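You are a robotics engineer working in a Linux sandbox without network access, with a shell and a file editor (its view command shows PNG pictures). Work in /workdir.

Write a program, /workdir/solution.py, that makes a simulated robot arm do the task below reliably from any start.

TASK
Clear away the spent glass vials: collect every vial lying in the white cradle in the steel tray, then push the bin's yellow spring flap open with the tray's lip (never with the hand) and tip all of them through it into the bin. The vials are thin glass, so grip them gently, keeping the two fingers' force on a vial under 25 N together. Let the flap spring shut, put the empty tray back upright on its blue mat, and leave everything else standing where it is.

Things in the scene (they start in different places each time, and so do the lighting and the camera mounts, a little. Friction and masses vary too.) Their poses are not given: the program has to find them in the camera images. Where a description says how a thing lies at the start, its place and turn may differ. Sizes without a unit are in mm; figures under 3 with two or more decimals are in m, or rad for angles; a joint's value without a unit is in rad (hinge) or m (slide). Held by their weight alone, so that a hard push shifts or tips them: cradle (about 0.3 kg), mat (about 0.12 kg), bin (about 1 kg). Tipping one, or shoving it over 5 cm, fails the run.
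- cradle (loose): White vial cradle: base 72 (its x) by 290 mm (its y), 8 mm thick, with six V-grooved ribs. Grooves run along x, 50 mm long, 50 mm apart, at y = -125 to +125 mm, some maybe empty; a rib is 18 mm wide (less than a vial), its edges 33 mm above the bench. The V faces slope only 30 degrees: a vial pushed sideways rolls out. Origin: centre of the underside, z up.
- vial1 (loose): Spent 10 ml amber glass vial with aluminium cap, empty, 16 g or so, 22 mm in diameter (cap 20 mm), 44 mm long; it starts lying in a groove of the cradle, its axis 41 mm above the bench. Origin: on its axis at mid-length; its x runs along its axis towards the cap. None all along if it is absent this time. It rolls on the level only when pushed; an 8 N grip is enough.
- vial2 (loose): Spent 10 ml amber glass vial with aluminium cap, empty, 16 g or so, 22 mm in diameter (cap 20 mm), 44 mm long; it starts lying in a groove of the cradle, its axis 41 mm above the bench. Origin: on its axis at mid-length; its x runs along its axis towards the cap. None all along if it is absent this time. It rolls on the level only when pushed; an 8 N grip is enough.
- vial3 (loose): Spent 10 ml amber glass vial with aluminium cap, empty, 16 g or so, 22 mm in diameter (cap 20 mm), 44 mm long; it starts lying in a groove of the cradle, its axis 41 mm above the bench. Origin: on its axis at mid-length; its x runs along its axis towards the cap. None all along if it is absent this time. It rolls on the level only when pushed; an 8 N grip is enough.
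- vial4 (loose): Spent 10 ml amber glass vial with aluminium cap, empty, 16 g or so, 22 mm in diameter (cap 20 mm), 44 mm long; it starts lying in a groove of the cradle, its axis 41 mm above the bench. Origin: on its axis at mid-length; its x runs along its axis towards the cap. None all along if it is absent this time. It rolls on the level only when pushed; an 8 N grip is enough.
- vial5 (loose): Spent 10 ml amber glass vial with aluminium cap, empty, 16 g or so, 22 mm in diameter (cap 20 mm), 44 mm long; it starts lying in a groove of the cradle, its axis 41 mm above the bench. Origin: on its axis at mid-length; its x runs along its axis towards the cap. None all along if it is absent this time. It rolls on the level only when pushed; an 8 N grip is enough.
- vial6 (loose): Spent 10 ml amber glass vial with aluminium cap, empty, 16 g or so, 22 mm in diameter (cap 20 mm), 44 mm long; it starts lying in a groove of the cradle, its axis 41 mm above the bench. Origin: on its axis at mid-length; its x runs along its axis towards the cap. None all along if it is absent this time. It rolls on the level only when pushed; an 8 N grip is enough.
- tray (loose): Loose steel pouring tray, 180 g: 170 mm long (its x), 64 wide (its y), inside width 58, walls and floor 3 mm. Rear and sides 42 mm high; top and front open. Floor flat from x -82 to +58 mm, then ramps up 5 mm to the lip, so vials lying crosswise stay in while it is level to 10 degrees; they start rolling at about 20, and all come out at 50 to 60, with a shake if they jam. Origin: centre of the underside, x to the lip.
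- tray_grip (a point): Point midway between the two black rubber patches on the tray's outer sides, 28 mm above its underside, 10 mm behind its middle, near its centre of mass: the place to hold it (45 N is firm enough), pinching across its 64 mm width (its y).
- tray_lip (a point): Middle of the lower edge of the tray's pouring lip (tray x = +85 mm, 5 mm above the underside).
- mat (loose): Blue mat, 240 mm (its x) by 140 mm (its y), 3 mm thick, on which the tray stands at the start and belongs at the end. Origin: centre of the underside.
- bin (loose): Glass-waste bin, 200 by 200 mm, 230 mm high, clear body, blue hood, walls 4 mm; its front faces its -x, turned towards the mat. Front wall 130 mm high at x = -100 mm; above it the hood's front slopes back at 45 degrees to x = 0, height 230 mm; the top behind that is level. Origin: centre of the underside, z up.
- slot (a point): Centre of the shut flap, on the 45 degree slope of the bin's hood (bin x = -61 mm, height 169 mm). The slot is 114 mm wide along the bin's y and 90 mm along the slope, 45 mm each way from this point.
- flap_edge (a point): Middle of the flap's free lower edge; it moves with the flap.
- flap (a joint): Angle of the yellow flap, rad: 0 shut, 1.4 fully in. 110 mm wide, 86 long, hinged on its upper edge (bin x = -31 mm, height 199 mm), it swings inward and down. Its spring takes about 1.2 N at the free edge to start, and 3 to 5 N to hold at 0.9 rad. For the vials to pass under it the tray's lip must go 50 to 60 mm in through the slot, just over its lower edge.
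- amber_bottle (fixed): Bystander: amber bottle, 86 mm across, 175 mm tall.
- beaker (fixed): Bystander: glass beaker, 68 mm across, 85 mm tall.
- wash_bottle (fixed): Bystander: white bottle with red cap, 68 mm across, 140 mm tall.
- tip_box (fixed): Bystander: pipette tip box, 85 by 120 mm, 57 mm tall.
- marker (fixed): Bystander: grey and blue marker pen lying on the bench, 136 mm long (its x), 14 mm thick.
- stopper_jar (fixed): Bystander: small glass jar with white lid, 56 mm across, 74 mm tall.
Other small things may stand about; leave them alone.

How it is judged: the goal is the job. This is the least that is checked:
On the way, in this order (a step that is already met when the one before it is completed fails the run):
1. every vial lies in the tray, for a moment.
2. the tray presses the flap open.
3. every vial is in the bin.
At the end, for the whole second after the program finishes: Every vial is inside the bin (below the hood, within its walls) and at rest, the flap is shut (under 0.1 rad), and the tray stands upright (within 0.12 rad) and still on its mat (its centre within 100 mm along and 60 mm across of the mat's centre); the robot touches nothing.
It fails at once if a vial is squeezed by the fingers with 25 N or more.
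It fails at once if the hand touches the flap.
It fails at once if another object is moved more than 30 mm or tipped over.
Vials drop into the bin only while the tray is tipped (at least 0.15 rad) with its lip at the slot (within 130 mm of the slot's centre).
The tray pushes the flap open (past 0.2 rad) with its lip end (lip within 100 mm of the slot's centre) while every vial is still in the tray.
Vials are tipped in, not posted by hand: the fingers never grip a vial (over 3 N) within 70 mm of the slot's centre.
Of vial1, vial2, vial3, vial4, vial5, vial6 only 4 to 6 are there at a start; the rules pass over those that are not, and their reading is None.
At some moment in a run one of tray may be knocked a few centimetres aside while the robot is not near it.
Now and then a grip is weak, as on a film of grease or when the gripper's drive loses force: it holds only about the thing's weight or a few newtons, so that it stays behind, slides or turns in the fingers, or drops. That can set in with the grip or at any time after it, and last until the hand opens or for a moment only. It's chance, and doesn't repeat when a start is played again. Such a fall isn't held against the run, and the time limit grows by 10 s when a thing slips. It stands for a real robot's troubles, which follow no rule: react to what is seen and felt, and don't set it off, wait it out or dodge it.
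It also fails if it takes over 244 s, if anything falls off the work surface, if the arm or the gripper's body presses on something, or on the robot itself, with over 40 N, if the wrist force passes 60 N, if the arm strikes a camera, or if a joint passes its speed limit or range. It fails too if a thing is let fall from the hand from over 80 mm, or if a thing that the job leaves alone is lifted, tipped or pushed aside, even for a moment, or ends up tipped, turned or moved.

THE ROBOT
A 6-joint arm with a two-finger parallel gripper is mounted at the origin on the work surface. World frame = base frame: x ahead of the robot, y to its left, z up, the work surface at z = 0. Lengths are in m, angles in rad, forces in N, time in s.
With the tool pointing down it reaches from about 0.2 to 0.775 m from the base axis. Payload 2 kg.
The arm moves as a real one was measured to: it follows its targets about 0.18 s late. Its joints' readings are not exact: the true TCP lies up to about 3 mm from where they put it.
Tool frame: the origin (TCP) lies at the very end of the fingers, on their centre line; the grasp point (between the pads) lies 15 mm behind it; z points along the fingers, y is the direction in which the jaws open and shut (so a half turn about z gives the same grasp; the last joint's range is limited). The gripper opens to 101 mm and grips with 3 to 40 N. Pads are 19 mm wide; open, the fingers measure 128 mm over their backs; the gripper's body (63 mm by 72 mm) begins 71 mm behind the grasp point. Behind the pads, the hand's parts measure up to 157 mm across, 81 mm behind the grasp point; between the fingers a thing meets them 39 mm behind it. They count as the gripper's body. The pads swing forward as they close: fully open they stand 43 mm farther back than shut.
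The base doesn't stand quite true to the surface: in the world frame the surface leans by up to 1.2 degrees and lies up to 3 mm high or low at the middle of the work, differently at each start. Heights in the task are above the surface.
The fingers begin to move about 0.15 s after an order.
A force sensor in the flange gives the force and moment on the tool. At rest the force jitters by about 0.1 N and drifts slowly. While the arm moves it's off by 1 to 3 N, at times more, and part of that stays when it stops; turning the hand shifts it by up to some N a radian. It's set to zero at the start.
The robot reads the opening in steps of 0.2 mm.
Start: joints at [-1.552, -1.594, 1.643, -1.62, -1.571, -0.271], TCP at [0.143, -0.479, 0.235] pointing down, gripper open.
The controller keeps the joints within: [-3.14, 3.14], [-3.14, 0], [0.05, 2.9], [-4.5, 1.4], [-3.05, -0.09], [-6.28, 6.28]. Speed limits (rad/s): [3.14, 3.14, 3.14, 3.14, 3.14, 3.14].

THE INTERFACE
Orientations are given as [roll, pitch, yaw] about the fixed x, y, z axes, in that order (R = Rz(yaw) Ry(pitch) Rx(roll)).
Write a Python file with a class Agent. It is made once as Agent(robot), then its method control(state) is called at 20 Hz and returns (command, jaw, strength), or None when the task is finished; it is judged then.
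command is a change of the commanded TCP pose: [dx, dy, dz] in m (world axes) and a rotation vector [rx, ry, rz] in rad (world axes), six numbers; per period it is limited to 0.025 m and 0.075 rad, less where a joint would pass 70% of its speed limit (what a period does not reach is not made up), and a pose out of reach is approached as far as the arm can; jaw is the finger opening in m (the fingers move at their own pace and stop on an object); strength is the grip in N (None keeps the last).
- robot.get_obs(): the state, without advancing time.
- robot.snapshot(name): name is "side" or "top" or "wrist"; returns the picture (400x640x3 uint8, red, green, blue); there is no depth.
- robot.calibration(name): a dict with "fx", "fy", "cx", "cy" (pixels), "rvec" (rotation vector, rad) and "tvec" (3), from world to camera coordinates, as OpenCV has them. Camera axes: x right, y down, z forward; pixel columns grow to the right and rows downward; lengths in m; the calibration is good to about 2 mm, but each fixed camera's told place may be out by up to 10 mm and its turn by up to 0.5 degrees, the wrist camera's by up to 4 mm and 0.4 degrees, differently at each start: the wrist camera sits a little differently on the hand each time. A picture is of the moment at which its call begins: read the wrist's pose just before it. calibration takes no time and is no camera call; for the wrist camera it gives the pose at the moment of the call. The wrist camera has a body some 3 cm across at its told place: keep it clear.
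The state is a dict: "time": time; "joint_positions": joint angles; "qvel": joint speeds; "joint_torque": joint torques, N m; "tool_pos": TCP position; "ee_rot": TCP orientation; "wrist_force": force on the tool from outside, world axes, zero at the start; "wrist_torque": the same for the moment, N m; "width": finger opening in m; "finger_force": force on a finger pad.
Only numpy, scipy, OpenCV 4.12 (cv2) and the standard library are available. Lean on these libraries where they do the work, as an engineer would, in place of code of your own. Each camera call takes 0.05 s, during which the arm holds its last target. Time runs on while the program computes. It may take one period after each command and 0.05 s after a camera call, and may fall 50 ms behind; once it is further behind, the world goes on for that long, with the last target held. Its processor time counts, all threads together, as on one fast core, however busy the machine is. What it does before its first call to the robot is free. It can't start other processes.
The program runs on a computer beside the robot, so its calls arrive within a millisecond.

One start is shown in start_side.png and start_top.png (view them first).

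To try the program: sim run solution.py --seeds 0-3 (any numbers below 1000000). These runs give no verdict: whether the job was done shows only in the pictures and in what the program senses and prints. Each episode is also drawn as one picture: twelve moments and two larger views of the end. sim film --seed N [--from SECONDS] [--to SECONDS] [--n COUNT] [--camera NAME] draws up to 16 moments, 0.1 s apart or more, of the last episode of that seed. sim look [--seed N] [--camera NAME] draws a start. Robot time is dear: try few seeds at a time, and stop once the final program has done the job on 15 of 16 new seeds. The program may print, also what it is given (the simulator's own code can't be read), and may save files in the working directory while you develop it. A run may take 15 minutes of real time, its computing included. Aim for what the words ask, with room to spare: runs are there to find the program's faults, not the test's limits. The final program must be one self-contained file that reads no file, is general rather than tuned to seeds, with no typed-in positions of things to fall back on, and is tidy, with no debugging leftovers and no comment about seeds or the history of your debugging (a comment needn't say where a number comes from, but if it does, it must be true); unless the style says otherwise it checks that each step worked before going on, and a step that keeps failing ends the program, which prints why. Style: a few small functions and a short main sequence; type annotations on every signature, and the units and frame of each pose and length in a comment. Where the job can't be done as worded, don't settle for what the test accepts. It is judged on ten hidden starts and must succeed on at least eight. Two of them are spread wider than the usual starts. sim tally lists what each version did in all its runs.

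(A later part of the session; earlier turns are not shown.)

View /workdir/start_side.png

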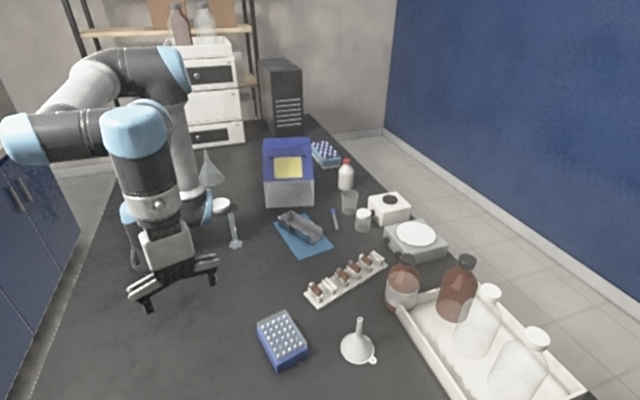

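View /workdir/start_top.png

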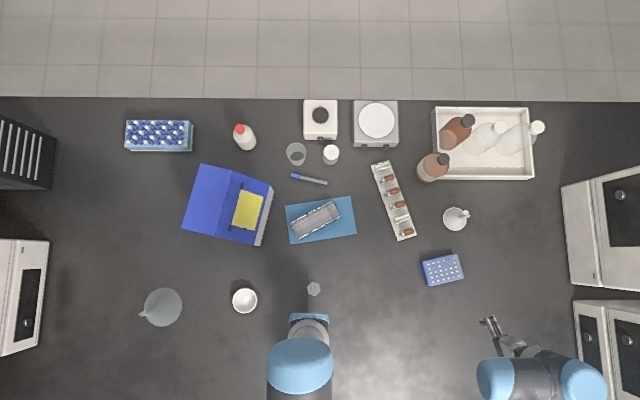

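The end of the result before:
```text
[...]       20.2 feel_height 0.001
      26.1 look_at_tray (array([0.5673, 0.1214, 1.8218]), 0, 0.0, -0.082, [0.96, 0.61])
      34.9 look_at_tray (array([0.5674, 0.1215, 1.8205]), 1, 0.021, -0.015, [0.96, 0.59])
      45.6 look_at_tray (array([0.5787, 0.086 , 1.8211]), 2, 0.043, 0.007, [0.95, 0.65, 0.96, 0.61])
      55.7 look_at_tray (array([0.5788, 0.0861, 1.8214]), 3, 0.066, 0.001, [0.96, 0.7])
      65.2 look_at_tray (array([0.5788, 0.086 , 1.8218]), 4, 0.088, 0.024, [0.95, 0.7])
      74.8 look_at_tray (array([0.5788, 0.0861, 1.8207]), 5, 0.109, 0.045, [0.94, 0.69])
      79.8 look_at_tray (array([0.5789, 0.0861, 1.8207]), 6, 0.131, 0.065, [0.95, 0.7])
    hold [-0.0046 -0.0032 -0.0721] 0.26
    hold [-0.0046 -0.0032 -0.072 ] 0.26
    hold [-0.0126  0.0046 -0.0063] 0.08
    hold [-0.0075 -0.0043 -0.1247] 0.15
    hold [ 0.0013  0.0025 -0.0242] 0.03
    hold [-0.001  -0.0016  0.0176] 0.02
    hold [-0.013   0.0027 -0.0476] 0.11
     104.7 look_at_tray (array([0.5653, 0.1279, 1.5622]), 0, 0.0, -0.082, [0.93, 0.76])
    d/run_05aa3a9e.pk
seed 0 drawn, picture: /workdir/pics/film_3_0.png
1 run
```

View /workdir/pics/film_3_0.png

```bash
cd /workdir; cat > show.py <<'E'
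import sys,pickle,cv2,numpy as np
L=pickle.load(open(sys.argv[1],'rb')); t0,t1=float(sys.argv[2]),float(sys.argv[3])
V=[v for v in L['views'] if t0<=v[0]<=t1]
if len(V)>15: V=[V[i] for i in np.linspace(0,len(V)-1,15).round().astype(int)]
I=[]
for v in V:
    im=v[1][:330,:,::-1].copy(); cv2.putText(im,'%.1f %s'%(v[0],v[5]),(5,320),0,.6,(0,255,0),2); I.append(im)
while len(I)%3: I.append(I[0]*0)
cv2.imwrite('m.png',np.vstack([np.hstack(I[i:i+3]) for i in range(0,len(I),3)]))
E
python3 show.py d/run_05aa3a9e.pk 40 110
python3 -c "
import pickle,numpy as np
np.set_printoptions(precision=3,suppress=True,linewidth=170)
L=pickle.load(open('d/run_05aa3a9e.pk','rb'));T=L['tr'];print([(round(a,1),b) for a,b in L['ev']])
print(T[(T[:,0]>22.5)&(T[:,0]<25)][::2][:,[0,3,6,7,8,9,10]])
print(T[(T[:,0]>82)][::8][:,[0,3,4,6,7,8,9,10,11,12,13]])
"
```

View /workdir/m.png

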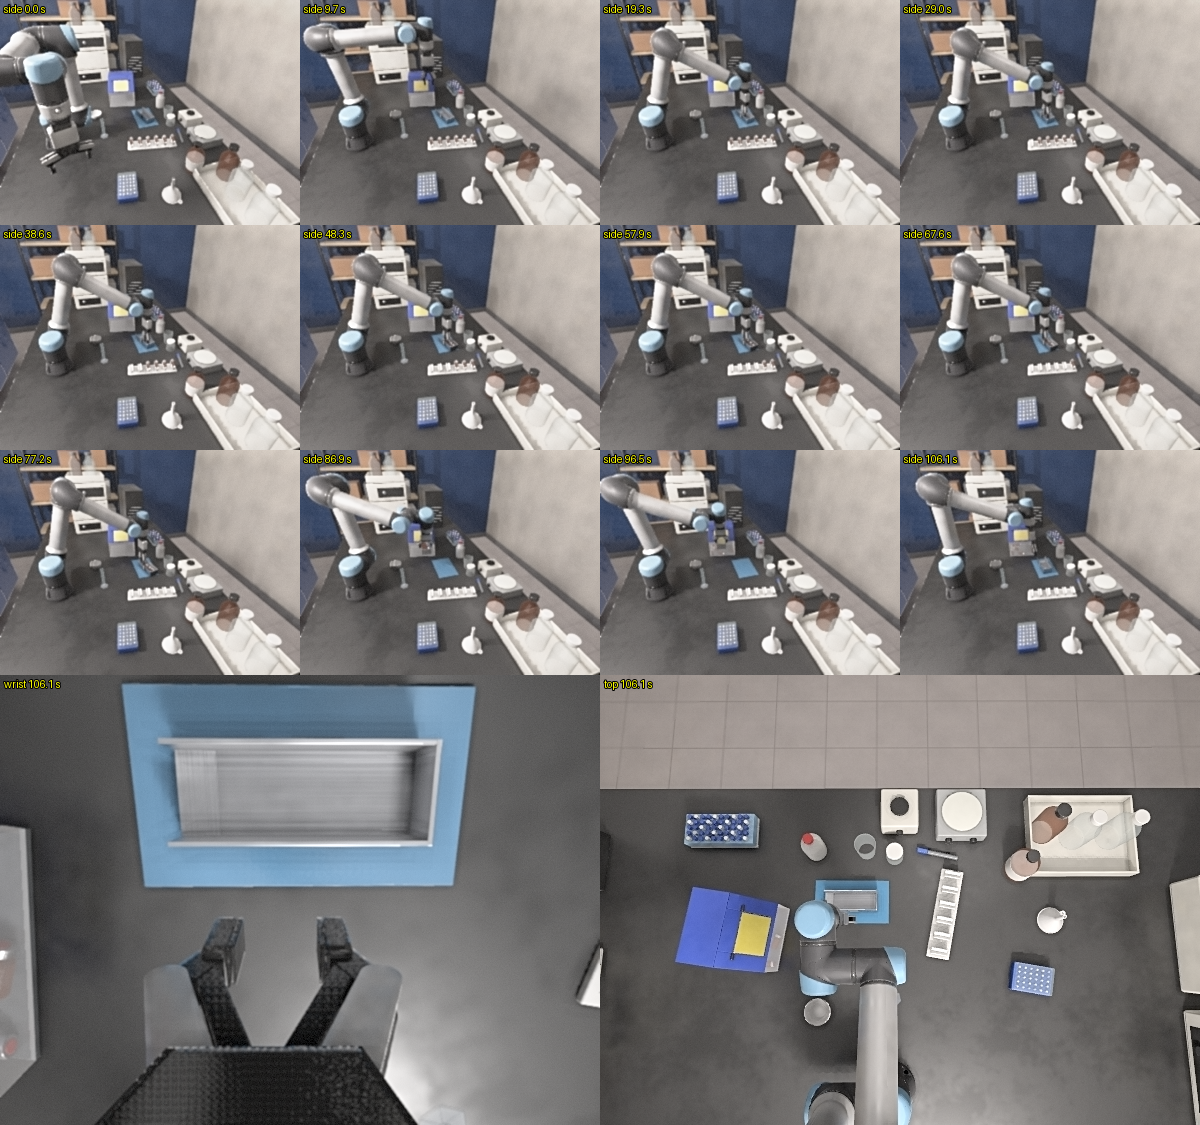

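```text
[(0.0, 'survey'), (14.8, 'look_at_tray'), (17.4, 'feel_height'), (20.2, 'pick'), (24.4, 'lay_in_tray'), (24.4, 'look_at_tray'), (29.1, 'pick'), (33.1, 'lay_in_tray'), (33.1, 'look_at_tray'), (39.0, 'pick'), (43.0, 'lay_in_tray'), (43.0, 'look_at_tray'), (49.9, 'pick'), (53.9, 'lay_in_tray'), (53.9, 'look_at_tray'), (59.4, 'pick'), (63.4, 'lay_in_tray'), (63.4, 'look_at_tray'), (68.9, 'pick'), (73.0, 'lay_in_tray'), (73.0, 'look_at_tray'), (78.7, 'look_at_tray'), (79.8, 'take_tray'), (84.6, 'pour'), (97.7, 'put_tray'), (102.6, 'look_at_tray')]
[[ 22.55    0.06   -8.035 -16.991  -0.352   0.036   0.   ]
 [ 22.65    0.057  -8.341 -17.194  -0.105   0.036   0.   ]
 [ 22.75    0.054  -7.717 -16.482  -0.248   0.036   0.   ]
 [ 22.85    0.051  -8.01  -16.238   0.192   0.036   0.   ]
 [ 22.95    0.048  -8.24  -16.746   0.308   0.036   0.   ]
 [ 23.05    0.045  -8.803 -17.733   0.761   0.036   0.   ]
 [ 23.15    0.042  -7.967 -16.624  -0.546   0.036   0.   ]
 [ 23.25    0.04   -8.567 -16.574   0.214   0.036   0.   ]
 [ 23.35    0.038  -7.977 -16.391  -0.139   0.036   0.   ]
 [ 23.45    0.038  -8.365 -16.51    0.058   0.036   0.   ]
 [ 23.55    0.038  -8.085 -16.515   0.28    0.036   0.   ]
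 [ 23.65    0.038  -8.218 -17.05   -0.038   0.025   0.015]
 [ 23.75    0.038  -9.667 -16.359   2.309   0.021   9.215]
 [ 23.85    0.038  -9.426 -16.408   2.363   0.021   9.217]
 [ 23.95    0.038  -8.557 -16.856   0.244   0.021   9.051]
 [ 24.05    0.039  -7.831 -16.737  -1.402   0.021   9.006]
 [ 24.15    0.041  -7.802 -16.492  -0.452   0.021   9.006]
 [ 24.25    0.047  -7.264 -16.393  -0.294   0.021   9.006]
 [ 24.35    0.052  -7.408 -17.233  -0.105   0.021   9.006]
 [ 24.45    0.057  -9.052 -17.412  -0.65    0.021   9.006]
 [ 24.55    0.06   -8.116 -15.915  -1.058   0.021   9.006]
 [ 24.65    0.069  -9.124 -16.6    -1.15    0.021   9.006]
 [ 24.75    0.084  -9.554 -17.781  -1.282   0.021   9.006]
 [ 24.85    0.097  -8.664 -18.075  -0.077   0.021   9.007]
 [ 24.95    0.103  -9.514 -16.684  -0.58    0.021   9.006]]
[[ 82.017   0.045  -0.6    -5.158 -17.491  -4.629   0.084   0.     -1.497  -0.189   0.348]
 [ 82.417   0.037  -0.6    -5.254 -16.3    -4.968   0.084   0.     -1.459  -0.195   0.328]
 [ 82.817   0.023  -0.6    -4.497 -17.73   -4.164   0.084   0.     -1.482  -0.203   0.335]
 [ 83.217   0.014  -0.6    -4.679 -16.809  -4.288   0.084   0.     -1.463  -0.197   0.329]
 [ 83.617   0.014  -0.6    -4.819 -16.051   1.027   0.063  44.623  -0.633  -0.069   0.374]
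 [ 84.067   0.018  -0.6    -5.096 -16.085  -8.249   0.063  44.952  -2.036  -0.352   0.335]
 [ 84.467   0.032  -0.6    -5.054 -16.264  -7.75    0.063  44.944  -1.993  -0.36    0.323]
 [ 84.917   0.038  -0.6    -4.481 -17.264  -9.171   0.063  44.96   -2.117  -0.403   0.337]
 [ 85.317   0.086  -0.6    -5.285 -16.693  -8.889   0.063  44.954  -2.028  -0.37    0.333]
 [ 85.717   0.143  -0.599  -4.908 -16.469  -7.403   0.063  44.942  -1.966  -0.343   0.337]
 [ 86.117   0.159  -0.603  -4.288 -17.127  -9.447   0.063  44.906  -2.169  -0.453   0.263]
 [ 86.517   0.16   -0.619  -5.641 -16.393  -7.84    0.063  44.902  -2.116  -0.049   0.298]
 [ 86.917   0.16   -0.637  -8.047 -14.865  -7.795   0.063  44.911  -2.066   0.371   0.349]
 [ 87.317   0.16   -0.644  -7.794 -14.559  -9.046   0.063  44.927  -2.135   0.417   0.287]
 [ 87.767   0.158  -0.641  -7.91  -15.866  -7.682   0.063  44.926  -2.144   0.41    0.282]
 [ 88.167   0.155  -0.629  -7.402 -14.912  -8.854   0.063  44.933  -2.107   0.403   0.269]
 [ 88.567   0.155  -0.614  -8.185 -14.76   -8.102   0.063  44.936  -2.073   0.412   0.286]
 [ 88.967   0.157  -0.598  -7.908 -16.62   -7.237   0.063  44.999  -2.355   0.439   0.233]
 [ 89.367   0.157  -0.592  -7.933 -17.324  -8.257   0.063  45.07   -2.564   0.485   0.245]
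 [ 89.817   0.16   -0.537  -8.087 -17.538  -6.597   0.063  45.119  -2.171   0.43    0.251]
 [ 90.217   0.168  -0.367  -8.045 -17.506  -5.221   0.063  45.063  -1.873   0.398   0.22 ]
 [ 90.617   0.177  -0.189  -9.095 -18.569  -4.505   0.063  45.068  -1.562   0.369   0.203]
 [ 91.017   0.185  -0.01   -8.09  -19.869  -2.111   0.063  45.086  -1.45    0.324   0.148]
 [ 91.417   0.191   0.168  -7.988 -20.179  -1.064   0.063  45.368  -1.094   0.292   0.138]
 [ 91.817   0.187   0.335  -7.624 -19.673   4.254   0.063  45.348  -0.587   0.247   0.13 ]
 [ 92.217   0.173   0.367  -7.438 -16.945   3.385   0.063  45.737  -0.133   0.156   0.188]
 [ 92.617   0.172   0.368  -8.025 -17.333   3.433   0.063  45.694  -0.195   0.189   0.19 ]
 [ 93.067   0.174   0.368  -7.996 -16.489   0.784   0.063  45.578   0.294   0.098   0.215]
 [ 93.467   0.176   0.367  -8.712 -17.379   2.607   0.063  45.545  -0.256   0.27    0.174]
 [ 93.867   0.172   0.368  -7.719 -17.483   3.596   0.063  45.559  -0.2     0.139   0.212]
 [ 94.317   0.175   0.368  -7.274 -15.735   1.521   0.063  45.641   0.379   0.06    0.214]
 [ 94.717   0.191   0.258  -7.169 -17.389   0.794   0.063  45.581  -0.494   0.205   0.198]
 [ 95.117   0.187   0.027  -8.305 -19.067  -1.347   0.063  45.584  -1.328   0.348   0.169]
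 [ 95.517   0.176  -0.21   -8.674 -17.264  -3.111   0.063  45.567  -1.493   0.355   0.216]
 [ 95.917   0.164  -0.446  -8.655 -17.331  -4.379   0.063  45.614  -1.915   0.395   0.243]
 [ 96.317   0.158  -0.586  -7.446 -16.434  -5.444   0.063  45.638  -1.784   0.4     0.29 ]
 [ 96.717   0.155  -0.61   -7.525 -13.821  -6.172   0.063  45.65   -1.856   0.362   0.258]
 [ 97.117   0.155  -0.631  -5.942 -15.088  -6.829   0.063  45.619  -1.91    0.333   0.231]
 [ 97.517   0.159  -0.643  -7.333 -14.071  -6.615   0.063  45.601  -1.942   0.373   0.254]
 [ 97.967   0.16   -0.644  -7.007 -14.562  -6.998   0.063  45.601  -1.896   0.419   0.309]
 [ 98.367   0.16   -0.631  -7.59  -14.644  -7.059   0.063  45.592  -1.926   0.314   0.291]
 [ 98.767   0.16   -0.613  -7.103 -15.34   -7.165   0.063  45.566  -1.902   0.212   0.285]
 [ 99.167   0.155  -0.597  -5.999 -16.416  -5.349   0.063  45.513  -1.839   0.013   0.215]
 [ 99.567   0.102  -0.595  -5.988 -16.433  -6.223   0.063  45.52   -1.891   0.108   0.296]
 [ 99.967   0.044  -0.595  -6.16  -15.328  -6.313   0.063  45.525  -1.899   0.105   0.285]
 [100.367   0.022  -0.595  -6.318 -16.133  -6.929   0.063  45.518  -1.891   0.101   0.298]
 [100.767   0.019  -0.595  -7.001 -15.679  -6.113   0.063  45.517  -1.852   0.123   0.299]
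 [101.167   0.015  -0.596  -6.162 -16.372  -4.838   0.063  45.736  -1.305   0.1     0.352]
 [101.567   0.015  -0.595  -5.611 -15.668  -4.132   0.081   0.     -1.477   0.102   0.272]
 [101.967   0.019  -0.596  -6.304 -15.843  -4.574   0.084   0.     -1.539   0.118   0.297]
 [102.367   0.064  -0.596  -6.314 -15.916  -6.204   0.084   0.     -1.526   0.105   0.291]
 [102.767   0.103  -0.593  -6.428 -15.146  -4.758   0.084   0.     -1.48    0.081   0.266]
 [103.167   0.106  -0.507  -7.725 -15.748  -4.26    0.036   0.     -1.361   0.439   0.243]
 [103.567   0.107  -0.375 -10.144 -12.891  -4.895   0.036   0.     -0.959   0.739   0.162]
 [103.967   0.11   -0.245 -10.696  -9.06   -2.136   0.036   0.     -0.497   0.771   0.106]
 [104.367   0.112  -0.125 -10.291  -5.331  -1.117   0.036   0.     -0.198   0.583   0.067]]
```

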